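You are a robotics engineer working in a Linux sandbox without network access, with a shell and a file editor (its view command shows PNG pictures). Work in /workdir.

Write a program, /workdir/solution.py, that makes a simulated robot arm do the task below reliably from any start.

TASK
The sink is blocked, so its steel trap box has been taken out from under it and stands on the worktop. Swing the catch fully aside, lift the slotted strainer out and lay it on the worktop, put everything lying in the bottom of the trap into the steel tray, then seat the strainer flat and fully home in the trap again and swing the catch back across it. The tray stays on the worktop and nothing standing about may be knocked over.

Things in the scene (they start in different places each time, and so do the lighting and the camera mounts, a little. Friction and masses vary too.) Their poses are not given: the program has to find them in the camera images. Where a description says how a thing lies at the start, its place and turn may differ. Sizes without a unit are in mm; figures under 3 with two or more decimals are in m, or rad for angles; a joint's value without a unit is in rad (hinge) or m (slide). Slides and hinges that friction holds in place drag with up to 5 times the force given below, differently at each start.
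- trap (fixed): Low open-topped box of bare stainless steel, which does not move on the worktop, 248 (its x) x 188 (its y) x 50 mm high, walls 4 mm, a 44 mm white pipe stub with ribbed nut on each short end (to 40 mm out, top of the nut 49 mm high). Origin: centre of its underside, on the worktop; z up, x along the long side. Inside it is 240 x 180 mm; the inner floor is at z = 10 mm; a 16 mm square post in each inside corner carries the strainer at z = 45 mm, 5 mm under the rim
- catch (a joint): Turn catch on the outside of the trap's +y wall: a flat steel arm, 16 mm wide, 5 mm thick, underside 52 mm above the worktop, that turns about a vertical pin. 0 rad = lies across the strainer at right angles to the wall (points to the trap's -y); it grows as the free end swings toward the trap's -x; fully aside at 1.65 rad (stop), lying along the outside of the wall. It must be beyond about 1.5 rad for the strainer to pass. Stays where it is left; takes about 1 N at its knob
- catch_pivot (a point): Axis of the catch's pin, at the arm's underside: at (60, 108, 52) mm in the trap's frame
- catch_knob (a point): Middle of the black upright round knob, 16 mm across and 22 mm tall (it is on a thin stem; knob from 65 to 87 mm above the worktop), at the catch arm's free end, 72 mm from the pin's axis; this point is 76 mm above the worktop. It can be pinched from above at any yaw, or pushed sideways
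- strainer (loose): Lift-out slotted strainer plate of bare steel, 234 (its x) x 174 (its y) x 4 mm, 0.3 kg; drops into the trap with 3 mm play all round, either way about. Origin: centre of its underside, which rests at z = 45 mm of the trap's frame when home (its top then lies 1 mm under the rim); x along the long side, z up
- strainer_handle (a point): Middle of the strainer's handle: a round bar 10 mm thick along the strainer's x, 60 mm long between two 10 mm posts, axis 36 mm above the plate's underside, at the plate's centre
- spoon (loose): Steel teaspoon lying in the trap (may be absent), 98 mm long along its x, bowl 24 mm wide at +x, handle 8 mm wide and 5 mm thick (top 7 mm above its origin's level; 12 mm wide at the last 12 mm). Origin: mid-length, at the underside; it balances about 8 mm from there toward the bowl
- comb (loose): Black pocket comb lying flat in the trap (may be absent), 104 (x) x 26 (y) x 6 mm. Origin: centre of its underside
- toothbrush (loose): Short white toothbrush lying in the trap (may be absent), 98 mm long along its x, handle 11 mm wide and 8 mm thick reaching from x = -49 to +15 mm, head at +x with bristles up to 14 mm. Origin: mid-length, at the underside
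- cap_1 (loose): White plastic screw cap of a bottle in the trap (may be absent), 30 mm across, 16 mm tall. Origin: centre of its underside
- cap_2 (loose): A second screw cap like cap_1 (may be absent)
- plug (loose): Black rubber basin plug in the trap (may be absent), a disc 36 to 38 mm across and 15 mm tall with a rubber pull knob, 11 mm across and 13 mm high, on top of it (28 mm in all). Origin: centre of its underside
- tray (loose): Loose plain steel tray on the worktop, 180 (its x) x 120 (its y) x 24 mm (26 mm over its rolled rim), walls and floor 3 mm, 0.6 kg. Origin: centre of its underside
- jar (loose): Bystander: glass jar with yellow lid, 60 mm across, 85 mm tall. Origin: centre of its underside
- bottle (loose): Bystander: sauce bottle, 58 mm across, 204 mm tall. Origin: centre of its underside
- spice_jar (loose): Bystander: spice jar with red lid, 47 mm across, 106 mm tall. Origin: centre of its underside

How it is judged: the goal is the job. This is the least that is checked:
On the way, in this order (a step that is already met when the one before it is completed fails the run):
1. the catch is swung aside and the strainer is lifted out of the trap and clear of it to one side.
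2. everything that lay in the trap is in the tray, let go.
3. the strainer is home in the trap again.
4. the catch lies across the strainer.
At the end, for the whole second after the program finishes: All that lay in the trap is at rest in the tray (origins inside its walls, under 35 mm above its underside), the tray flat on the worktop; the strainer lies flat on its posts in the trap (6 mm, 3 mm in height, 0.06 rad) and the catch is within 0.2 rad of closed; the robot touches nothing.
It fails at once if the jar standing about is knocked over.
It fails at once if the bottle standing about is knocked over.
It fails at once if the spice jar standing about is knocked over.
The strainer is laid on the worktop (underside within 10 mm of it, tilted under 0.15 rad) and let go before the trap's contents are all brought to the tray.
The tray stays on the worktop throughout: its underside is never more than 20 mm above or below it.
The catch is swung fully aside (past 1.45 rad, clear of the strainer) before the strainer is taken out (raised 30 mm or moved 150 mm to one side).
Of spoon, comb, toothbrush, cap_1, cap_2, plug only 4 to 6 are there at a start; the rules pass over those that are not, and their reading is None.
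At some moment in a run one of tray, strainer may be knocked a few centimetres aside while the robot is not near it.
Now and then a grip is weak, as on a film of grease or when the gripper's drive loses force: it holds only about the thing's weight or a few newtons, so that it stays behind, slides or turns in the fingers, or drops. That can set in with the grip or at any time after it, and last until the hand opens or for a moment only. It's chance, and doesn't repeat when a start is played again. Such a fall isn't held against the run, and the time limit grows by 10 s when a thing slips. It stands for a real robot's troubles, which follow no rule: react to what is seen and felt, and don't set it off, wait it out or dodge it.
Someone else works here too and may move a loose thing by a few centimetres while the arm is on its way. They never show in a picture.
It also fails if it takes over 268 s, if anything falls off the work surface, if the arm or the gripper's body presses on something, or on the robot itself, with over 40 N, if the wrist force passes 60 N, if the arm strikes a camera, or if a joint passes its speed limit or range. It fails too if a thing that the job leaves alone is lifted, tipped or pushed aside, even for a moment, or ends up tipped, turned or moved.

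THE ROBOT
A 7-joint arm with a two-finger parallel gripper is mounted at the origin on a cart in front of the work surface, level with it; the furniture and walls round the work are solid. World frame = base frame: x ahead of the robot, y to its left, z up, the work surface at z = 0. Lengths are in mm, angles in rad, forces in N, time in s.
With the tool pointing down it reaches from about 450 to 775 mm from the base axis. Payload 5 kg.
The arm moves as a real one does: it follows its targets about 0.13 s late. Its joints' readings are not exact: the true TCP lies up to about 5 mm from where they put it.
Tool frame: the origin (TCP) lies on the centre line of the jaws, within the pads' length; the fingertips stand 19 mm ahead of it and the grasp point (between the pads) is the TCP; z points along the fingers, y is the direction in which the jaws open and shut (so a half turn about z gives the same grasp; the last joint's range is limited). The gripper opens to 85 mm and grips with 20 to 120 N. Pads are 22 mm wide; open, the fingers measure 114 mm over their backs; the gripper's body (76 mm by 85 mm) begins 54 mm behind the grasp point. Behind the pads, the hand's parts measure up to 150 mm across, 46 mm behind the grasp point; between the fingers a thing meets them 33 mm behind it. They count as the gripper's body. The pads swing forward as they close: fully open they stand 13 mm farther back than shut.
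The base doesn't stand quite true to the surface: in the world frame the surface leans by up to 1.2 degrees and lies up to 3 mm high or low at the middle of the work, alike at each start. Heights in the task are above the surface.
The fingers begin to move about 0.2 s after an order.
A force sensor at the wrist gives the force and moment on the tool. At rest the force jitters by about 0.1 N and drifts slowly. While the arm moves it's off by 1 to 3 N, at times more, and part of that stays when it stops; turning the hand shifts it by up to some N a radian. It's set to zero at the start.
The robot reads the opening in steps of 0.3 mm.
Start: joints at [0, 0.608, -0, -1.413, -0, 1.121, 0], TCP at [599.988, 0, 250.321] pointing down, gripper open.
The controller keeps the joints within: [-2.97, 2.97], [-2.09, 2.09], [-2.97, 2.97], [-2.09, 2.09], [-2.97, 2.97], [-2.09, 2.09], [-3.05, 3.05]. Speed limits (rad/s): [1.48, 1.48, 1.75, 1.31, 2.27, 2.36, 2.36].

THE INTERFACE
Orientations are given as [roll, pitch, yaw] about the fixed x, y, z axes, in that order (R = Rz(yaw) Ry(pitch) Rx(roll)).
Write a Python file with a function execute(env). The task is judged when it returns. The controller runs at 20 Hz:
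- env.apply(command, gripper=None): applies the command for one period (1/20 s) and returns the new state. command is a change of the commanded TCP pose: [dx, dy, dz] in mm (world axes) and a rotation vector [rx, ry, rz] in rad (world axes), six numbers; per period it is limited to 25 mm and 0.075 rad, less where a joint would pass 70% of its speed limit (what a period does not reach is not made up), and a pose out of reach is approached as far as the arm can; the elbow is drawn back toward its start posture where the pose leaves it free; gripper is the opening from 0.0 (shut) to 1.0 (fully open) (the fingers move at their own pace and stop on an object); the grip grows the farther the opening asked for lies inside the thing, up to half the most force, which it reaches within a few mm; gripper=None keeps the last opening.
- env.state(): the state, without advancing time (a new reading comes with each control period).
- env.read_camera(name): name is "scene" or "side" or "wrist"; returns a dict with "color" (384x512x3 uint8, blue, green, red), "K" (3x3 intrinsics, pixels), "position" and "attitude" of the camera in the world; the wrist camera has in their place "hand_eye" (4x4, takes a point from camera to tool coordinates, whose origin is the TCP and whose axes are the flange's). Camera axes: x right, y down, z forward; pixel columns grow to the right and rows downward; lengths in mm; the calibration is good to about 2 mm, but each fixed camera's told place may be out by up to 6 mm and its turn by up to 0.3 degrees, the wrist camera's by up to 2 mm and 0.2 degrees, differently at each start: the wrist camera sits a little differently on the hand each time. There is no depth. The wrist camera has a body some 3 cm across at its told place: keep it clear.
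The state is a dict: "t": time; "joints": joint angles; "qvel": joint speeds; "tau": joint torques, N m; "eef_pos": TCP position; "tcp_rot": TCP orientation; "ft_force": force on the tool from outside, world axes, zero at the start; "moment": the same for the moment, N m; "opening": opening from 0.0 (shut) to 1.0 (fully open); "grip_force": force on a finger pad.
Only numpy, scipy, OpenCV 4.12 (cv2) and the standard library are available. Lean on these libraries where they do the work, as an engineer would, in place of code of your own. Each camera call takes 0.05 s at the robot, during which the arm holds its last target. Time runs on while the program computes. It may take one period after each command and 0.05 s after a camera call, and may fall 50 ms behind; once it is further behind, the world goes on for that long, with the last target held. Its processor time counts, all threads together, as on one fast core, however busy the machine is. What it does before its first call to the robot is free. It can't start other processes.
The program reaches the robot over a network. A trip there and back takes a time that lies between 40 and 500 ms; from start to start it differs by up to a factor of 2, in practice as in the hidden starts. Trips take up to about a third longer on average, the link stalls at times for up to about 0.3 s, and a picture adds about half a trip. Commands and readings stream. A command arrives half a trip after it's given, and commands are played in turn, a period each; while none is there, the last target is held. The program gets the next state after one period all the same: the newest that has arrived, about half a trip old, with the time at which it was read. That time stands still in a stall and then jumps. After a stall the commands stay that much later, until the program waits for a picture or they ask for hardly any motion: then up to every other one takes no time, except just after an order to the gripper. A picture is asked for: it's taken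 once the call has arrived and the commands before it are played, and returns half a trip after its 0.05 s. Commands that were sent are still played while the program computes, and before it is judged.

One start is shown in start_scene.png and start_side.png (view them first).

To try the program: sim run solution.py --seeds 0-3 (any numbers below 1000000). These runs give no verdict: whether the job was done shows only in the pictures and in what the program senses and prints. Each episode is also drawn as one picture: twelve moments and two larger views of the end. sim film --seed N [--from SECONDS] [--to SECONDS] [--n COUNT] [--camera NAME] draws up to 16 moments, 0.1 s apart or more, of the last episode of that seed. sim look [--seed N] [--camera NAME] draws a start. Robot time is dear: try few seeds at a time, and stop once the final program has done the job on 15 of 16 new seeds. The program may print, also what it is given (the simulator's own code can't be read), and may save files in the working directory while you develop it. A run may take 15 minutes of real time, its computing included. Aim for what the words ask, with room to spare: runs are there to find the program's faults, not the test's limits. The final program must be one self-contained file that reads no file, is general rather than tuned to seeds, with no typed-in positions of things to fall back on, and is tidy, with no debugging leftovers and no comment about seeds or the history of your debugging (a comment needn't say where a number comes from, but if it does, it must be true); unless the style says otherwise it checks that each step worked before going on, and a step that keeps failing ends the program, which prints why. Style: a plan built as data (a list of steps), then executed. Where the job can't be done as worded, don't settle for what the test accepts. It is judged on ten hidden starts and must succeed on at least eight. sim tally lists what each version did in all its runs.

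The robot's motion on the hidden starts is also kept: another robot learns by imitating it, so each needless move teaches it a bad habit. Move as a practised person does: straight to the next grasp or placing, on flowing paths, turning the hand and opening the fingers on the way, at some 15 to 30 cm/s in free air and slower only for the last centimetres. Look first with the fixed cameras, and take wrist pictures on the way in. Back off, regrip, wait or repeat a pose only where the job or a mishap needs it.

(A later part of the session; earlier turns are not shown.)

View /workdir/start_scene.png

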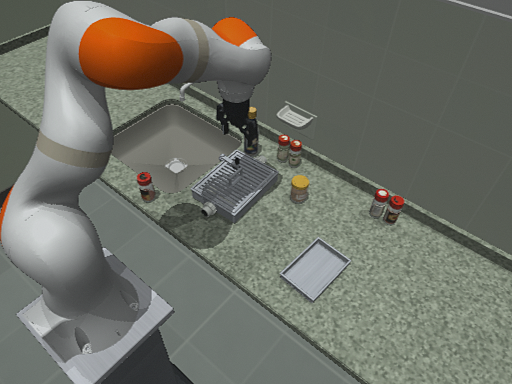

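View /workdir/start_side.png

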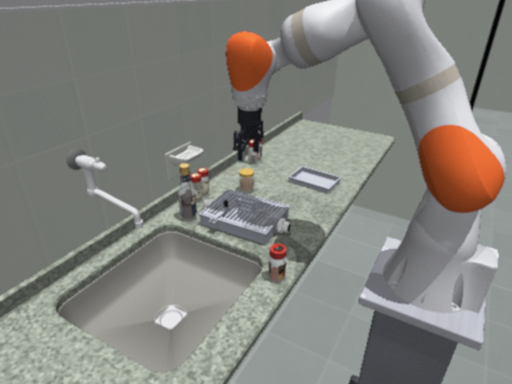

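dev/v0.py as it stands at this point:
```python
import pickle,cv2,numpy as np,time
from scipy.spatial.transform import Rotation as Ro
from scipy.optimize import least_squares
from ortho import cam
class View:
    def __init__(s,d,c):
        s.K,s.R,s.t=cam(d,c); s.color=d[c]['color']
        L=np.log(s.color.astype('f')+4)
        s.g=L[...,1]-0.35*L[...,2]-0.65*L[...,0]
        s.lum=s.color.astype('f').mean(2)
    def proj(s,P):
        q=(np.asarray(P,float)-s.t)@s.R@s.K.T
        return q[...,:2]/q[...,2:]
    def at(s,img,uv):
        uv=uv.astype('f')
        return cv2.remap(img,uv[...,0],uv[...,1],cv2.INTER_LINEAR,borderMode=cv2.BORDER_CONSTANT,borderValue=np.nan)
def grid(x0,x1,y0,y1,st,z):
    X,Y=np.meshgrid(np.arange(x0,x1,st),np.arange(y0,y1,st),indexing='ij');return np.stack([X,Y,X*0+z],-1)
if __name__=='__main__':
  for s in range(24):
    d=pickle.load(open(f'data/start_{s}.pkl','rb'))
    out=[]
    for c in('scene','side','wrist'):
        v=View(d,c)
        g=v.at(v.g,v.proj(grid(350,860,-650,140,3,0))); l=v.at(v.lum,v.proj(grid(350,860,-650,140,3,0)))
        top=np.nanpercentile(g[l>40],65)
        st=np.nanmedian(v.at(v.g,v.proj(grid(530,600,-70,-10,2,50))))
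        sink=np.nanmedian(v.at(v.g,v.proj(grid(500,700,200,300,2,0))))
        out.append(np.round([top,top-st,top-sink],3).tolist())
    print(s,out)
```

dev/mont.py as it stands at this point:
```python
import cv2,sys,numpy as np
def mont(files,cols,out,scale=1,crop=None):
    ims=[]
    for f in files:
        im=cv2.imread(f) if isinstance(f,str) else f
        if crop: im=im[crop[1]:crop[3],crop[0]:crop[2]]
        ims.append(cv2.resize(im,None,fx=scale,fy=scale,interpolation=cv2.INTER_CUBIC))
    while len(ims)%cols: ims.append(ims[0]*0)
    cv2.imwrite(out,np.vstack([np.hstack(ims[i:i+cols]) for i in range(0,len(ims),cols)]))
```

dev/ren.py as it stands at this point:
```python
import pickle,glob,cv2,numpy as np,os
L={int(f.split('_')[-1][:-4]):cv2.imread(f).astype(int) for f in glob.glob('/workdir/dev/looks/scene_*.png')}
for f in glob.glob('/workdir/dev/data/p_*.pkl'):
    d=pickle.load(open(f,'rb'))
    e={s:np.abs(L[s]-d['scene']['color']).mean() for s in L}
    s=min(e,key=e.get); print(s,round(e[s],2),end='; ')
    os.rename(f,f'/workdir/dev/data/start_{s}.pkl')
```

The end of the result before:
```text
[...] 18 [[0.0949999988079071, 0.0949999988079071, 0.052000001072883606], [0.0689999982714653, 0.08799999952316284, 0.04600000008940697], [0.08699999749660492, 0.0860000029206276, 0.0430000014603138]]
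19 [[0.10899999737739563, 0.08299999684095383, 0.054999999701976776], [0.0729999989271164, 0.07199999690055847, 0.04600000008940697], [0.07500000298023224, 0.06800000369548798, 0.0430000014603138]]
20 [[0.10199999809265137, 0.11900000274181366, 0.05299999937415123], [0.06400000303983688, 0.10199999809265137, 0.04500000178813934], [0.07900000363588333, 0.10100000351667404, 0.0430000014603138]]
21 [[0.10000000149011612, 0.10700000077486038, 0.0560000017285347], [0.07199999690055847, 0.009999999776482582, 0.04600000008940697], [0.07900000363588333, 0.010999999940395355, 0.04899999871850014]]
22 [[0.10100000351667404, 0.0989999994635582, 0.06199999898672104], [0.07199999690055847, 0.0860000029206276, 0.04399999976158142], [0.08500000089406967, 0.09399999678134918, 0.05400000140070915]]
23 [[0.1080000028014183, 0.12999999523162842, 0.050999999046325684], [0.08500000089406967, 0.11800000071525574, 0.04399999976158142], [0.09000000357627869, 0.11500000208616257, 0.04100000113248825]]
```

```bash
cd /workdir/dev; cat > v1.py <<'E'
from v0 import *
from mont import mont
def pose(p):
    T=np.eye(4);T[:3,:3]=Ro.from_euler('xyz',[p[4],p[5],p[3]]).as_matrix();T[:3,3]=p[:3];return T
def ap(T,P): return np.asarray(P,float)@T[:3,:3].T+T[:3,3]
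def top_level(v):
    uv=v.proj(grid(350,860,-650,140,6,0));g=v.at(v.g,uv);l=v.at(v.lum,uv)
    return np.nanpercentile(g[l>40],65)
def coarse(v,size,yaws,top,excl=None):
    st=4;G=grid(330,890,-760,200,st,size[2]/2);uv=v.proj(G)
    m=np.clip((top-v.at(v.g,uv))/0.06,0,1); m=np.nan_to_num(m)
    m[v.at(v.lum,uv)<25]=0
    if excl is not None: 
        q=ap(np.linalg.inv(excl),G); m[(abs(q[...,0])<165)&(abs(q[...,1])<110)]=0
    m[G[...,1]>160]=0.3
    r=int((np.hypot(*size[:2])/2+40)/st);a=np.arange(-r,r+1)*st;X,Y=np.meshgrid(a,a,indexing='ij');best=(-1,)
    for y in yaws:
        dd=np.maximum(abs(X*np.cos(y)+Y*np.sin(y))-size[0]/2,abs(-X*np.sin(y)+Y*np.cos(y))-size[1]/2)
        i=dd<0;o=(dd>size[2]*.3)&(dd<size[2]*.3+20)
        sc=cv2.filter2D(m.astype('f'),-1,(i/i.sum()-o/o.sum()).astype('f'),borderType=cv2.BORDER_REPLICATE)
        k=np.unravel_index(sc.argmax(),sc.shape)
        if sc[k]>best[0]: best=(sc[k],G[k][0],G[k][1],y)
    return best
def box(lx,ly,z0,z1): return np.array([[a*lx/2,b*ly/2,z] for z in(z0,z1) for a,b in((1,1),(-1,1),(-1,-1),(1,-1))])
def edges(v,T,C,top,steel,rng):
    uv=v.proj(ap(T,C));h=cv2.convexHull(uv.astype('f'),returnPoints=False)[:,0];c=uv.mean(0)
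    I=[];N=[];P=[]
    for a,b in zip(h,np.roll(h,-1)):
        d=uv[b]-uv[a];L=np.hypot(*d)
        if L<8: continue
        n=np.array([d[1],-d[0]])/L
        if n@(uv[a]-c)<0:n=-n
        for t in np.arange(3,L-2,3)/L: I.append((a,b,t));N.append(n)
    I=np.array(I);N=np.array(N);a=I[:,0].astype(int);b=I[:,1].astype(int);t=I[:,2:]
    u=v.proj(ap(T,C[a]*(1-t)+C[b]*t));w=8
    off=np.arange(-2*rng-w,2*rng+w+1)*.5;tang=N[:,::-1]*[1,-1]
    pr=np.mean([v.at(v.g,u[:,None]+N[:,None]*off[None,:,None]+k*tang[:,None]) for k in(-1,0,1)],0)
    lum=v.at(v.lum,u[:,None]+N[:,None]*off[None,:,None])
    pr=np.clip((pr-steel)/(top-steel),-.3,1.3);pr[lum<28]=np.nan;pr=np.nan_to_num(pr,nan=.5)
    cs=np.concatenate([np.zeros((len(u),1)),np.cumsum(pr,1)],1);k=np.arange(w,len(off)-w+1)
    ins=(cs[:,k]-cs[:,k-w])/w;out=(cs[:,k+w]-cs[:,k])/w
    j=(out-ins).argmax(1);r=np.arange(len(u));i_,o_=ins[r,j],out[r,j]
    ok=(i_<.3)&(o_>.65)
    kk=k[j];seg=pr[r[:,None],kk[:,None]+np.arange(-4,4)]
    lo=pr[r[:,None],kk[:,None]+np.arange(-8,-3)].mean(1);hi=pr[r[:,None],kk[:,None]+np.arange(3,8)].mean(1)
    e=off[kk]-.25+.5*(4-((seg-lo[:,None])/np.maximum(hi-lo,.3)[:,None]).sum(1))
    return a[ok],b[ok],t[ok],N[ok],(u+N*e[:,None])[ok],ok.mean()
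def fit(v,p,Cf,free,top,steel,rngs=(12,5,3),x0=()):
    p=np.r_[p,x0].astype(float)
    for rng in rngs:
        a,b,t,N,U,fr=edges(v,pose(p),Cf(p[6:]),top,steel,rng)
        def res(x):
            q=p.copy();q[free]=x;C=Cf(q[6:]);return ((v.proj(ap(pose(q),C[a]*(1-t)+C[b]*t))-U)*N).sum(1)
        r=least_squares(res,p[free],loss='soft_l1' if rng>4 else 'cauchy',f_scale=.5,x_scale='jac');p[free]=r.x
    return p,fr,np.median(abs(r.fun)),U
if __name__=='__main__':
  np.set_printoptions(precision=3,suppress=True,linewidth=200)
  A=[];ims=[]
  for s in range(24):
    d=pickle.load(open(f'data/start_{s}.pkl','rb'))
    v=View(d,'scene');top=top_level(v);b=coarse(v,(248,188,50),np.arange(-.6,.61,.06),top)
    p=np.array([b[1],b[2],0,b[3],0,0]);steel=np.nanmedian(v.at(v.g,v.proj(ap(pose(p),grid(-80,80,-60,60,4,50)))))
    Cf=lambda x:np.r_[box(248,188,0,50),box(248+2*x[0],188+2*x[0],49,51)] 
    p,fr,e,U=fit(v,p,Cf,[0,1,3],top,steel,x0=[1.])
    b2=coarse(v,(180,120,26),np.arange(0,np.pi,.08),top,pose(p))
    pt,fr2,e2,U=fit(v,np.array([b2[1],b2[2],0,b2[3],0,0]),lambda x:np.r_[box(180,120,0,24),box(184,124,23,25)],[0,1,3],top,steel)
    w=View(d,'wrist');topw=top_level(w);sw=np.nanmedian(w.at(w.g,w.proj(ap(pose(p),grid(-80,80,-60,60,4,50)))))
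    q,fr3,e3,U=fit(w,p[:6],Cf,[0,1,2,3,4,5],topw,sw,x0=[1.])
    print(s,round(b[0],2),p[[0,1,3]],round(fr,2),round(e,2),'|',round(b2[0],2),pt[[0,1,3]],round(fr2,2),round(e2,2),'|',q[:2]-p[:2],q[2:],round(fr3,2),round(e3,2))
    A.append(q)
  print(np.mean(A,0),np.std(A,0))
E
python3 v1.py
```

```text
0 0.75 [ 540.871 -115.203   -0.202] 0.86 0.2 | 0.89 [ 573.846 -335.532    2.904] 1.0 0.19 | [ 0.542 -1.697] [ 4.342 -0.192  0.002  0.025  1.   ] 0.77 0.24
1 0.78 [554.538 -62.433   0.179] 0.87 0.26 | 0.91 [ 560.673 -455.696    1.561] 1.0 0.09 | [-2.292  1.327] [ 6.631  0.185 -0.015  0.004  1.   ] 0.8 0.17
2 0.72 [572.385 -34.038  -0.16 ] 0.85 0.28 | 0.86 [ 585.136 -302.333    1.981] 1.0 0.14 | [ 2.307 -6.597] [ 6.088 -0.16  -0.014 -0.     1.   ] 0.83 0.14
3 0.73 [597.774 -30.456   0.038] 0.82 0.3 | 0.91 [ 504.883 -320.616    2.131] 1.0 0.13 | [0.803 2.556] [ 6.557  0.037 -0.011  0.002  1.   ] 0.87 0.14
4 0.75 [557.184 -30.254  -0.16 ] 0.84 0.33 | 0.92 [ 541.594 -307.278    0.312] 1.0 0.28 | [ 7.655 -0.202] [ 4.61  -0.162 -0.01   0.001  1.   ] 0.8 0.08
5 0.69 [617.042 -25.445  -0.074] 0.84 0.4 | 0.93 [ 560.397 -431.637    0.008] 1.0 0.1 | [2.175 0.526] [ 4.774 -0.083 -0.013  0.     1.   ] 0.85 0.16
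6 0.71 [573.792  54.389  -0.051] 0.56 0.15 | 0.88 [ 567.357 -286.121    2.791] 1.0 0.18 | [-2.606 -6.404] [ 7.702 -0.045 -0.004 -0.001  1.   ] 0.62 0.1
7 0.57 [586.204  21.202  -0.118] 0.58 0.2 | 0.92 [ 522.891 -309.931    1.528] 1.0 0.11 | [3.461 0.35 ] [ 6.308 -0.104 -0.006  0.004  1.   ] 0.82 0.12
8 0.77 [ 554.161 -112.41     0.114] 0.83 0.19 | 0.87 [ 596.202 -362.334    2.251] 1.0 0.18 | [-7.639  2.368] [ 5.6    0.117 -0.009  0.009  1.   ] 0.78 0.12
9 0.72 [599.188  -3.344   0.11 ] 0.82 0.15 | 0.92 [ 502.22  -417.167    2.424] 1.0 0.13 | [ 0.913 -6.989] [ 6.42   0.115 -0.007 -0.001  1.   ] 0.82 0.14
10 0.73 [574.479 -96.083  -0.146] 0.84 0.16 | 0.87 [ 539.362 -363.676    1.867] 1.0 0.17 | [-5.564 -4.246] [ 3.133 -0.137  0.013  0.01   1.   ] 0.78 0.21
11 0.77 [611.824 -42.986  -0.177] 0.86 0.48 | 0.92 [ 487.465 -273.895    1.385] 1.0 0.1 | [7.597 2.642] [ 5.271 -0.185 -0.024  0.004  1.   ] 0.85 0.17
12 0.65 [591.316  15.077  -0.133] 0.66 0.25 | 0.93 [ 521.408 -242.768    1.186] 1.0 0.11 | [0.321 4.177] [ 7.047 -0.126  0.002  0.003  1.   ] 0.82 0.14
13 0.75 [616.152 -32.104  -0.095] 0.89 0.28 | 0.87 [ 620.373 -267.479    2.24 ] 0.96 0.2 | [ 0.887 -0.459] [ 6.787 -0.092 -0.017  0.001  1.   ] 0.86 0.18
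14 0.69 [532.484 -39.147   0.144] 0.86 0.22 | 0.89 [ 615.356 -320.488    2.823] 1.0 0.16 | [-1.425 -7.111] [ 5.713  0.147 -0.008 -0.02   1.   ] 0.78 0.24
15 0.77 [510.637 -46.077  -0.186] 0.85 0.27 | 0.91 [ 572.205 -349.491    0.697] 1.0 0.14 | [-1.71   4.049] [ 6.524 -0.178 -0.035  0.006  1.   ] 0.72 0.12
16 0.77 [591.989 -31.805  -0.062] 0.88 0.37 | 0.92 [ 521.399 -415.103    2.246] 1.0 0.18 | [-3.441 -1.931] [ 7.097 -0.057 -0.017  0.001  1.   ] 0.86 0.17
17 0.82 [ 516.385 -162.892   -0.051] 0.86 0.21 | 0.93 [ 558.693 -392.823    2.715] 1.0 0.14 | [-0.938 -6.207] [ 4.344 -0.053  0.003  0.011  1.   ] 0.59 0.17
18 0.73 [573.682 -45.727  -0.17 ] 0.83 0.32 | 0.91 [ 638.483 -313.193    1.288] 1.0 0.1 | [-2.682  3.642] [ 7.684 -0.164 -0.013  0.     1.   ] 0.84 0.12
19 0.72 [563.139 -15.529  -0.174] 0.84 0.41 | 0.93 [ 515.459 -306.309    2.698] 1.0 0.08 | [11.336  1.188] [ 5.874 -0.174 -0.016 -0.002  1.   ] 0.82 0.15
20 0.75 [557.558 -71.311   0.006] 0.83 0.17 | 0.87 [ 537.255 -387.537    2.285] 1.0 0.29 | [-1.852  4.738] [ 7.827  0.014 -0.009  0.002  1.   ] 0.8 0.11
21 0.73 [539.662  74.285  -0.163] 0.57 0.09 | 0.87 [ 589.016 -322.146    1.726] 1.0 0.22 | [-5.853 -9.472] [ 5.101 -0.163  0.033  0.016  1.   ] 0.59 0.11
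22 0.6 [523.963  21.53    0.057] 0.65 0.2 | 0.9 [ 512.927 -448.732    1.692] 1.0 0.18 | [7.464 0.56 ] [ 5.515  0.066  0.016 -0.     1.   ] 0.72 0.17
23 0.72 [516.817 -70.164  -0.156] 0.86 0.18 | 0.89 [ 507.799 -326.342    1.218] 1.0 0.14 | [-0.124 -1.971] [ 6.774 -0.151 -0.011  0.006  1.   ] 0.8 0.11
[565.94  -37.754   5.988  -0.064  -0.007   0.003   1.   ] [32.548 52.128  1.17   0.115  0.014  0.008  0.   ]
```

```bash
cd /workdir/dev; cat > logger.py <<'E'

# ---- development recorder ----
import pickle as _pk, os as _os, traceback as _tb
_inner = execute
class _Rec:
    def __init__(s, env): s.env=env; s.steps=[]; s.pics=[]; s.notes=[]
    def apply(s,c,gripper=None):
        st=s.env.apply(c,gripper); s.steps.append((np.array(c),gripper,st)); return st
    def state(s): return s.env.state()
    def read_camera(s,n):
        p=s.env.read_camera(n); s.pics.append((n,p,s.env.state(),len(s.steps))); return p
def execute(env):
    global REC
    REC=r=_Rec(env)
    try: _inner(r)
    except Exception: print(_tb.format_exc())
    f='/workdir/dev/data/r_%d.pkl'%_os.getpid()
    _pk.dump(dict(steps=r.steps,pics=r.pics,notes=r.notes),open(f,'wb')); print('LOG',f)
E
cat > drun.sh <<'E'
#!/bin/bash
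# usage: drun.sh prog seeds tag
cd /workdir; cat $1 dev/logger.py > dev/rec_$(basename $1)
sim run dev/rec_$(basename $1) --seeds $2 > dev/out_$3.txt 2>&1
python3 - <<P
import re,os
s=None
for l in open('/workdir/dev/out_$3.txt'):
    m=re.match(r'seed (\d+)',l)
    if m: s=m.group(1)
    m=re.search(r'LOG (\S+)',l)
    if m: os.rename(m.group(1),f'/workdir/dev/data/$3_{s}.pkl')
P
cat dev/out_$3.txt
E
chmod +x drun.sh
cat > ex1.py <<'E'
import numpy as np
from scipy.spatial.transform import Rotation as Ro
def execute(env):
    s=env.state(); cur=np.r_[s['eef_pos'],0.]
    def step(q,g=None):
        nonlocal cur,s
        d=q-cur; s=env.apply([d[0],d[1],d[2],0,0,d[3]],g); cur=np.array(q,float)
    def go(q,v=170,g=None):
        q=np.array(q,float);a=cur.copy();n=int(max(np.linalg.norm((q-a)[:3])/v,abs((q-a)[3])/0.9)*20*1.5)+3
        for t in np.linspace(0,1,n+1)[1:]: step(a+(q-a)*(3*t*t-2*t**3),g)
    def wait(n,g=None):
        for i in range(n): step(cur,g)
    for g in (1,.7,.5,.3,.15,0):
        wait(16,g); env.read_camera('wrist')
    for (x,y) in ((470,-200),(730,-260),(420,-620),(690,-330),(480,90)):
        go([cur[0],cur[1],130,0]); go([x,y,130,0]); go([x,y,36,0]); wait(8)
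        print('err',s['eef_pos']-cur[:3]); env.read_camera('wrist')
        f0=s['ft_force'].copy()
        while (s['ft_force']-f0)[2]<3 and cur[2]>5: step(cur-[0,0,.3,0])
        wait(8); print(x,y,'cmd',cur[2].round(2),'pos',s['eef_pos'].round(2),'F',(s['ft_force']-f0).round(1))
        step(cur+[0,0,.5,0]);wait(8); print(x,y,'cmd',cur[2].round(2),'pos',s['eef_pos'].round(2),'F',(s['ft_force']-f0).round(1))
    go([cur[0],cur[1],200,0])
E
./drun.sh dev/ex1.py 9 ex1
```

```text
seed 9: ran (51.24 s)
  peaks (forces smoothed over 0.04 s; joint_speed as a share of its limit): {'wrist_N': 49.37, 'joint_speed': 0.52}; upsets: ['tray was moved 22 mm at 24.3 s', 'strainer knocked at 35.2 s']
  printed:
    err [-0.01404718 -0.00960177  0.01914112]
    470 -200 cmd 23.4 pos [ 470.07 -200.07   24.19] F [-10.8   4.   48.4]
    470 -200 cmd 23.9 pos [ 470.   -200.04   24.33] F [-6.4  1.9 26.9]
    err [-0.02012948 -0.00716331  0.01470953]
    730 -260 cmd 22.2 pos [ 730.06 -260.07   23.26] F [-9.8  3.4 25.4]
    730 -260 cmd 22.7 pos [ 730.   -260.04   23.36] F [-6.6  2.3 16.4]
    err [-0.02135982  0.00633032  0.03458352]
    420 -620 cmd 28.5 pos [ 420.02 -620.11   29.38] F [-5.2  7.  21.9]
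    420 -620 cmd 29.0 pos [ 419.99 -620.05   29.48] F [-3.1  4.3 12.2]
    err [-0.11980283  0.04531713  0.7470744 ]
    690 -330 cmd 23.1 pos [ 690.05 -330.07   24.17] F [-9.1  5.2 26.7]
    690 -330 cmd 23.6 pos [ 690.   -330.04   24.27] F [-6.   3.7 17.2]
    err [-0.02485661 -0.00622414  0.0212572 ]
    480 90 cmd 31.2 pos [480.12  89.86  31.71] F [-6.9 -3.2 32.9]
    480 90 cmd 31.7 pos [480.04  89.89  31.97] F [-3.8 -2.4 18.9]
    LOG /workdir/dev/data/r_2148.pkl
seed 9 drawn, picture: /workdir/pics/film_25_9.png
1 run
```

```bash
cd /workdir/dev; cat > t2.py <<'E'
import pickle,numpy as np,cv2
from mont import mont
np.set_printoptions(precision=2,suppress=True,linewidth=200)
r=pickle.load(open('data/ex1_9.pkl','rb'))
gam=lambda im:(255*(im/255.)**.55).astype('u1')
mont([gam(p[1]['color']) for p in r['pics'][:9]],3,'o.png',1.25)
for p in r['pics']: print(p[2]['t'],p[2]['opening'],p[3], r['steps'][p[3]-1][2]['t'])
c=np.cumsum([s[0][:3] for s in r['steps']],0)+[600,0,250.3]
for i in list(range(14,34))+list(range(96,175,2)):
    s=r['steps'][i][2];print(i,round(s['t'],3),r['steps'][i][1],c[i],s['eef_pos'],s['ft_force'],round(s['opening'],3),round(s['grip_force'],1))
E
python3 t2.py
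```

View /workdir/dev/o.png

```text
0.9417 1.001592505854801 16 0.725
1.8833 0.6990281030444965 32 1.7417
2.8167 0.5007962529274005 48 2.6833
3.7583 0.29908665105386417 64 3.6167
4.7 0.14954332552693209 80 4.5583
5.6417 0.0 96 5.5
10.575 0.0 192 10.4417
18.5667 0.0 349 18.425
28.5583 0.0 546 28.4167
36.8417 0.0 707 36.45
46.6333 0.0 900 46.4917
14 0.725 1 [600.    0.  250.3] [599.99  -0.01 250.32] [-0.21 -0.09 -0.07] 1.002 0.0
15 0.725 1 [600.    0.  250.3] [599.99  -0.01 250.32] [-0.21 -0.09 -0.07] 1.002 0.0
16 0.992 0.7 [600.    0.  250.3] [599.99  -0.01 250.31] [-0.17  0.07  0.11] 1.002 0.0
17 1.042 0.7 [600.    0.  250.3] [599.99  -0.   250.32] [ 0.09 -0.2   0.05] 1.002 0.0
18 1.092 0.7 [600.    0.  250.3] [599.99   0.   250.32] [-0.08  0.01  0.04] 1.002 0.0
19 1.142 0.7 [600.    0.  250.3] [599.99   0.01 250.32] [-0.04 -0.1  -0.07] 1.002 0.0
20 1.192 0.7 [600.    0.  250.3] [599.99   0.   250.32] [ 0.02 -0.08  0.04] 1.002 0.0
21 1.242 0.7 [600.    0.  250.3] [599.99   0.   250.32] [-0.16 -0.05 -0.15] 0.936 0.0
22 1.292 0.7 [600.    0.  250.3] [599.99  -0.01 250.32] [-0.21  0.03  0.12] 0.856 0.0
23 1.342 0.7 [600.    0.  250.3] [599.99  -0.01 250.32] [ 0.05  0.05 -0.08] 0.776 0.0
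24 1.392 0.7 [600.    0.  250.3] [599.98  -0.01 250.32] [-0.33  0.03  0.02] 0.706 0.0
25 1.442 0.7 [600.    0.  250.3] [599.99  -0.   250.32] [-0.09 -0.12 -0.09] 0.699 0.0
26 1.483 0.7 [600.    0.  250.3] [599.99  -0.   250.32] [-0.05 -0.12  0.04] 0.699 0.0
27 1.542 0.7 [600.    0.  250.3] [599.99  -0.   250.33] [ 0.14  0.09 -0.06] 0.699 0.0
28 1.592 0.7 [600.    0.  250.3] [599.99  -0.01 250.32] [ 0.11 -0.15 -0.05] 0.699 0.0
29 1.642 0.7 [600.    0.  250.3] [599.99  -0.   250.33] [-0.12  0.05 -0.19] 0.699 0.0
30 1.683 0.7 [600.    0.  250.3] [599.99   0.   250.32] [-0.05 -0.15 -0.02] 0.699 0.0
31 1.742 0.7 [600.    0.  250.3] [599.99   0.   250.33] [-0.05  0.06  0.11] 0.699 0.0
32 1.933 0.5 [600.    0.  250.3] [599.99  -0.   250.32] [ 0.07 -0.21 -0.05] 0.699 0.0
33 1.983 0.5 [600.    0.  250.3] [599.98   0.   250.31] [ 0.02 -0.16 -0.15] 0.699 0.0
96 5.692 None [600.     0.   249.69] [599.99  -0.01 250.32] [-0.18  0.02 -0.21] 0.0 0.0
98 5.792 None [600.     0.   245.13] [600.01   0.   250.13] [ 0.02 -0.01  0.04] 0.0 0.0
100 5.892 None [600.     0.   236.81] [600.06   0.   248.15] [ 0.   -0.55  0.07] 0.0 0.0
102 5.992 None [600.     0.   225.56] [600.09  -0.   242.66] [0.34 0.49 0.59] 0.0 0.0
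104 6.092 None [600.     0.   212.23] [600.09   0.   233.75] [0.75 0.04 0.63] 0.0 0.0
106 6.192 None [600.     0.   197.64] [600.12  -0.01 222.17] [ 0.07  0.64 -0.22] 0.0 0.0
108 6.292 None [600.     0.   182.63] [600.11  -0.   208.68] [-0.57 -0.04  0.06] 0.0 0.0
110 6.392 None [600.     0.   168.04] [600.1    0.01 194.09] [-0.7   0.11 -0.92] 0.0 0.0
112 6.492 None [600.     0.   154.71] [600.09   0.   179.36] [ 1.21  0.84 -0.18] 0.0 0.0
114 6.592 None [600.     0.   143.46] [600.06  -0.01 165.2 ] [-0.47  0.5  -0.55] 0.0 0.0
116 6.692 None [600.     0.   135.14] [600.07  -0.   152.55] [ 0.   -0.14 -1.54] 0.0 0.0
118 6.792 None [600.     0.   130.58] [599.98   0.   142.04] [-0.34  0.04 -1.25] 0.0 0.0
120 6.892 None [599.81  -0.29 129.97] [599.92  -0.   134.69] [ 0.11 -0.15 -1.34] 0.0 0.0
122 6.992 None [598.34  -2.55 129.97] [599.85  -0.1  131.15] [-0.62 -0.03 -0.61] 0.0 0.0
124 7.092 None [595.54  -6.86 129.97] [599.24  -1.04 130.21] [ 0.33  0.24 -0.38] 0.0 0.0
126 7.192 None [591.54 -13.01 129.97] [597.43  -3.83 130.01] [ 0.78 -0.19 -0.79] 0.0 0.0
128 7.292 None [586.48 -20.8  129.97] [594.42  -8.54 130.  ] [ 0.46 -0.02 -0.56] 0.0 0.0
130 7.392 None [580.49 -30.01 129.97] [590.21 -15.06 129.98] [-0.31  0.1   0.15] 0.0 0.0
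132 7.492 None [573.72 -40.43 129.97] [584.98 -23.15 129.99] [-0.61 -0.24 -0.52] 0.0 0.0
134 7.592 None [566.3  -51.85 129.97] [578.86 -32.6  129.99] [-0.53  0.16 -0.63] 0.0 0.0
136 7.692 None [558.36 -64.07 129.97] [571.98 -43.25 129.99] [-0.21 -0.12 -0.36] 0.0 0.0
138 7.792 None [550.05 -76.86 129.97] [564.48 -54.83 129.99] [ 0.15 -0.07 -0.8 ] 0.0 0.0
140 7.892 None [541.49 -90.02 129.97] [556.49 -67.15 130.  ] [-0.14  0.56 -1.7 ] 0.0 0.0
142 7.992 None [ 532.84 -103.34  129.97] [548.15 -80.   130.  ] [-0.08  0.26 -0.41] 0.0 0.0
144 8.092 None [ 524.22 -116.6   129.97] [539.6  -93.17 130.  ] [-0.24  0.05 -0.5 ] 0.0 0.0
146 8.192 None [ 515.76 -129.61  129.97] [ 530.99 -106.45  130.  ] [ 0.15 -0.94 -0.74] 0.0 0.0
148 8.292 None [ 507.62 -142.14  129.97] [ 522.42 -119.62  130.  ] [-0.09 -0.7   0.16] 0.0 0.0
150 8.392 None [ 499.92 -153.98  129.97] [ 514.06 -132.49  130.  ] [-0.4  -0.23 -1.09] 0.0 0.0
152 8.492 None [ 492.81 -164.93  129.97] [ 506.03 -144.81  130.  ] [-0.57 -0.37 -0.02] 0.0 0.0
154 8.592 None [ 486.41 -174.77  129.97] [ 498.48 -156.4   130.  ] [-0.92  0.34  0.02] 0.0 0.0
156 8.692 None [ 480.87 -183.29  129.97] [ 491.53 -167.07  130.  ] [-0.27  0.25 -0.46] 0.0 0.0
158 8.792 None [ 476.32 -190.29  129.97] [ 485.34 -176.57  130.  ] [-0.7   0.13  0.03] 0.0 0.0
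160 8.892 None [ 472.91 -195.55  129.97] [ 480.02 -184.69  129.99] [ 0.89  0.03 -0.2 ] 0.0 0.0
162 8.992 None [ 470.75 -198.86  129.97] [ 475.77 -191.26  130.01] [ 0.17 -0.27 -0.9 ] 0.0 0.0
164 9.092 None [ 470.01 -200.01  129.97] [ 472.63 -196.03  130.  ] [-0.99 -0.74 -0.55] 0.0 0.0
166 9.192 None [ 470.01 -200.01  127.07] [ 470.8  -198.8   129.99] [-0.37 -0.31  0.07] 0.0 0.0
168 9.292 None [ 470.01 -200.01  119.23] [ 470.23 -199.78  129.04] [-0.14 -0.15  0.45] 0.0 0.0
170 9.392 None [ 470.01 -200.01  107.77] [ 470.16 -199.99  124.57] [-0.03 -0.13  0.5 ] 0.0 0.0
172 9.492 None [ 470.01 -200.01   94.01] [ 470.12 -200.05  115.95] [-0.24 -0.37  0.1 ] 0.0 0.0
174 9.592 None [ 470.01 -200.01   79.26] [ 470.14 -200.07  104.21] [-0.78 -0.48  0.03] 0.0 0.0
```

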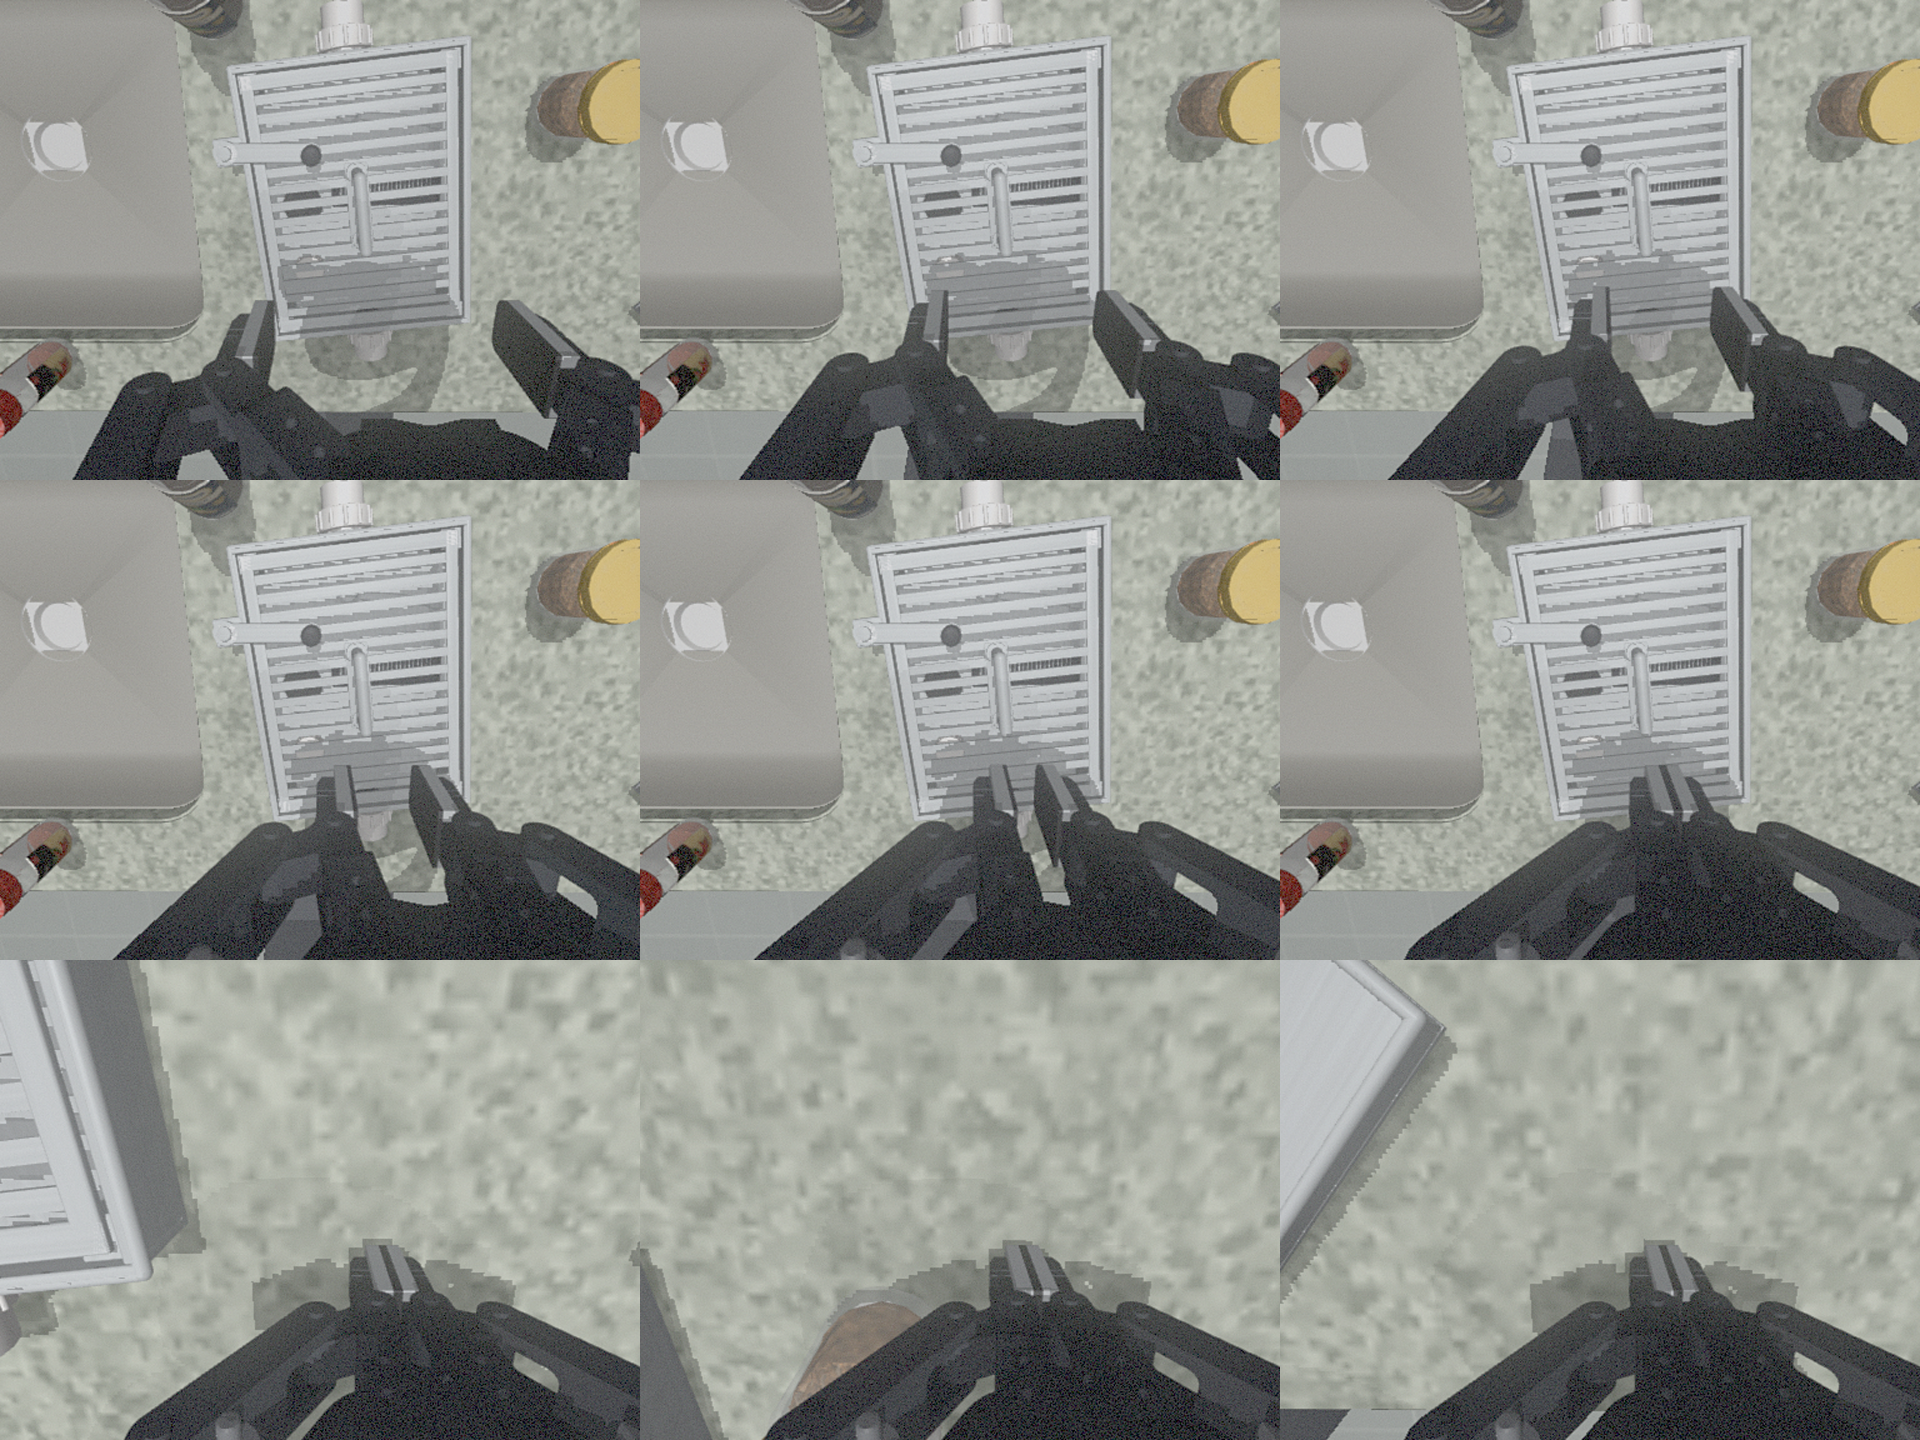

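```bash
cd /workdir/dev; cat > t3.py <<'E'
from v1 import *
ims=[]
for s in range(12):
    d=pickle.load(open(f'data/start_{s}.pkl','rb'));w=d['wrist'];H=np.linalg.inv(np.array(w['hand_eye']));K=np.array(w['K'])
    im=cv2.resize((255*(w['color']/255.)**.6).astype('u1'),None,fx=5,fy=5,interpolation=cv2.INTER_CUBIC)
    for sg in(1,-1):
      for x in(11,-11):
        for y in(42.5,50):
          for z in(6,-31.5):
            q=K@ap(H,[x,sg*y,z]);u=(q[:2]/q[2]+.5)*5-.5;cv2.circle(im,tuple(np.round(u).astype(int)),3,(0,0,255),-1)
    ims.append(np.hstack([im[1150:1600,900:1150],im[1150:1600,1920:2320]]))
mont(ims,3,'o.png')
E
python3 t3.py
```

View /workdir/dev/o.png

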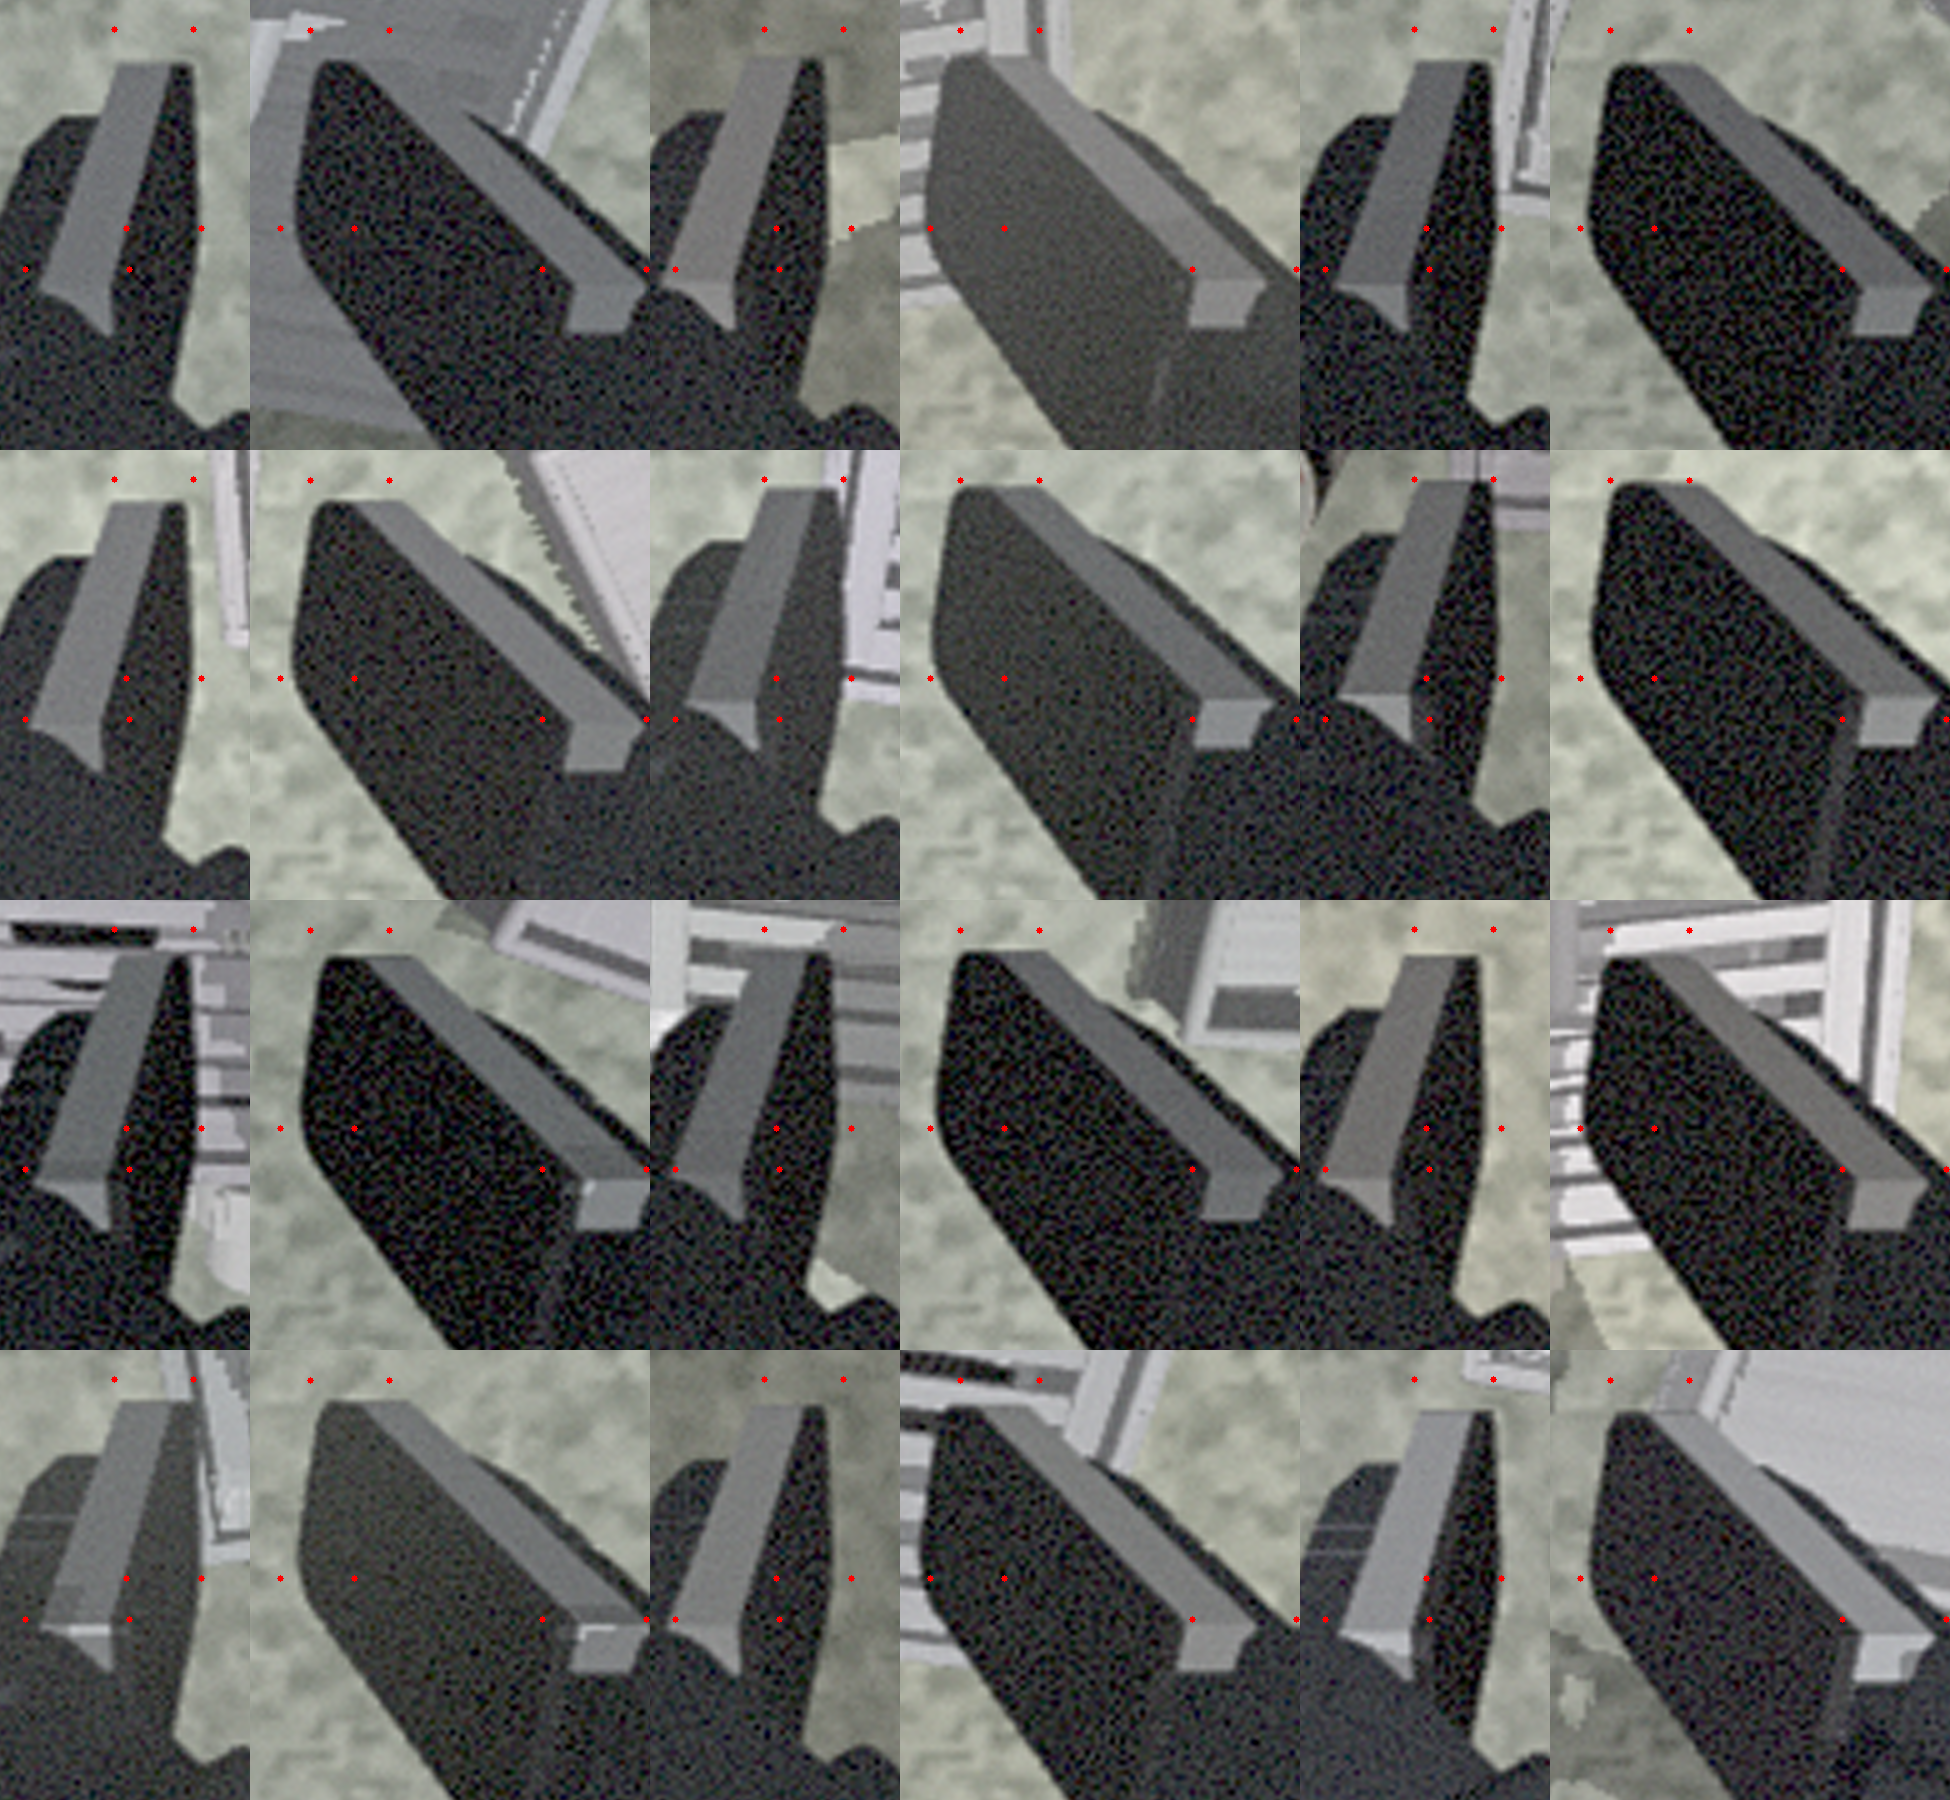

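```bash
cd /workdir/dev; cat > t4.py <<'E'
from v1 import *
np.set_printoptions(precision=0,suppress=True,linewidth=200)
def back(v,uv,z):
    r=v.R@np.linalg.solve(v.K,[uv[0],uv[1],1]);k=(z-v.t[2])/r[2];return v.t+k*r,k/v.K[0,0]
for s in range(24):
    d=pickle.load(open(f'data/start_{s}.pkl','rb'))
    v=View(d,'scene');top=top_level(v);b=coarse(v,(248,188,50),np.arange(-.6,.61,.06),top)
    p=np.array([b[1],b[2],0,b[3],0,0]);Ti=np.linalg.inv(pose(p))
    print(s,p[:2],end=' ')
    for c in('scene','side'):
        v=View(d,c);h=cv2.cvtColor(v.color,cv2.COLOR_BGR2HSV)
        for nm,m in(('Y',(h[...,0]>=16)&(h[...,0]<=30)&(h[...,1]>115)&(h[...,2]>50)),('R',((h[...,0]<=5)|(h[...,0]>172))&(h[...,1]>140)&(h[...,2]>50))):
            n,l,st,ce=cv2.connectedComponentsWithStats(m.astype('u1'))
            for i in range(1,n):
                if st[i,4]<25: continue
                P,k=back(v,ce[i],80 if nm=='Y' else 100);w=st[i,2]*k
                if P[0]<350 or P[0]>1200 or st[i,4]>600 or (nm=='R' and P[0]>780): continue
                if nm=='Y' and w<50: P,k=back(v,ce[i],192);w=st[i,2]*k;nm2='B'
                else: nm2=nm
                print(c[:2],nm2,ap(Ti,P)[:2],int(w),end='; ')
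    print()
E
python3 t4.py
```

```text
0 [ 546. -112.] sc B [198. 222.] 28; sc Y [200.  81.] 60; sc R [-192.  311.] 47; si B [164. 255.] 25; si Y [183. 101.] 54; si R [-206.  320.] 39; 
1 [558. -56.] sc Y [ 176. -107.] 58; sc R [-93. 422.] 48; si Y [ 172. -105.] 53; si B [210. 154.] 31; si R [-94. 432.] 43; 
2 [578. -32.] sc B [160. 159.] 17; sc Y [ 126. -158.] 59; sc R [-275.  373.] 38; si Y [ 130. -148.] 54; si B [137. 181.] 31; si R [-275.  389.] 41; 
3 [602. -28.] sc Y [  95. -198.] 59; sc R [-213.  360.] 48; si Y [ 103. -211.] 52; si B [155. 154.] 25; si R [-208.  373.] 44; 
4 [562. -28.] sc Y [ 185. -221.] 58; sc R [-231.  223.] 43; si Y [ 186. -213.] 53; si B [ 95. 183.] 27; si R [-230.  233.] 39; 
5 [622. -24.] sc Y [  74. -239.] 60; sc R [-128.  134.] 40; si Y [  75. -240.] 51; si B [113. 164.] 28; si R [-129.  147.] 41; 
6 [578.  52.] sc B [208.  30.] 31; sc Y [ 163. -290.] 59; sc R [-181.  326.] 49; si Y [ 159. -298.] 52; si B [199.  42.] 26; si R [-184.  334.] 42; 
7 [590.  16.] sc B [176.  85.] 31; sc Y [ 176. -174.] 58; sc R [-208.   92.] 45; si B [166. 106.] 25; si Y [ 182. -166.] 50; si R [-205.  103.] 44; 
8 [ 558. -108.] sc Y [ 127. -196.] 62; sc R [-88. 308.] 47; si Y [ 122. -215.] 53; si B [167. 123.] 26; si R [-92. 308.] 42; 
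9 [598.   0.] sc Y [  60. -203.] 59; sc R [-147.  352.] 48; si Y [  55. -182.] 52; si B [159. 136.] 24; si R [-146.  359.] 43; 
10 [578. -96.] sc B [186. 215.] 24; sc Y [ 102. -176.] 60; sc R [-235.  296.] 46; si Y [  94. -171.] 52; si R [-244.  298.] 34; 
11 [614. -40.] sc Y [  75. -158.] 59; sc R [-284.  280.] 44; si Y [  98. -155.] 50; si B [101. 194.] 25; si R [-267.  302.] 37; 
12 [594.  12.] sc B [195.  62.] 31; sc Y [ 114. -171.] 59; sc R [-171.  126.] 40; si B [186.  91.] 29; si Y [ 115. -163.] 53; si R [-176.  136.] 42; 
13 [622. -32.] sc Y [ 160. -201.] 59; sc R [-147.  139.] 46; si Y [ 154. -200.] 56; si B [127. 194.] 27; si R [-151.  149.] 40; 
14 [534. -36.] sc Y [ 123. -197.] 58; sc R [-19. 170.] 43; si Y [ 125. -201.] 55; si B [193. 134.] 28; si R [-23. 169.] 38; 
15 [514. -44.] sc Y [ 271. -169.] 60; sc R [-185.  314.] 44; si Y [ 260. -161.] 52; si B [158. 191.] 30; si R [-195.  329.] 43; 
16 [594. -28.] sc B [185. 129.] 35; sc Y [ 168. -221.] 57; sc R [-179.  176.] 47; si Y [ 175. -235.] 57; si B [180. 139.] 28; si R [-178.  176.] 42; 
17 [ 522. -160.] sc B [235. 268.] 31; sc Y [212.  68.] 58; sc R [-153.  385.] 47; si B [225. 265.] 32; si Y [213.  58.] 56; si R [-154.  385.] 42; 
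18 [578. -44.] sc B [171. 142.] 31; sc Y [199. -82.] 58; sc R [-243.  306.] 48; si B [146. 163.] 29; si Y [191. -67.] 54; si R [-251.  323.] 42; 
19 [566. -16.] sc Y [ 179. -123.] 57; sc R [-149.  148.] 44; si B [154. 170.] 28; si Y [ 195. -114.] 54; si R [-136.  165.] 40; 
20 [558. -68.] sc Y [ 180. -150.] 60; sc R [-159.  289.] 46; si Y [ 188. -154.] 56; si B [149. 159.] 31; si R [-156.  299.] 40; 
21 [542.  64.] sc B [241.  46.] 32; sc Y [ 264. -152.] 60; sc R [-180.  196.] 45; si B [204.  64.] 28; si Y [ 242. -149.] 60; si R [-195.  199.] 45; 
22 [526.  20.] sc B [252.  54.] 21; sc Y [ 140. -196.] 56; sc R [-144.  289.] 47; si B [244.  87.] 25; si Y [ 147. -193.] 53; si R [-135.  294.] 41; 
23 [522. -68.] sc Y [215. -59.] 57; sc R [-51. 171.] 44; si Y [211. -52.] 57; si B [154. 225.] 31; si R [-55. 185.] 41;
```

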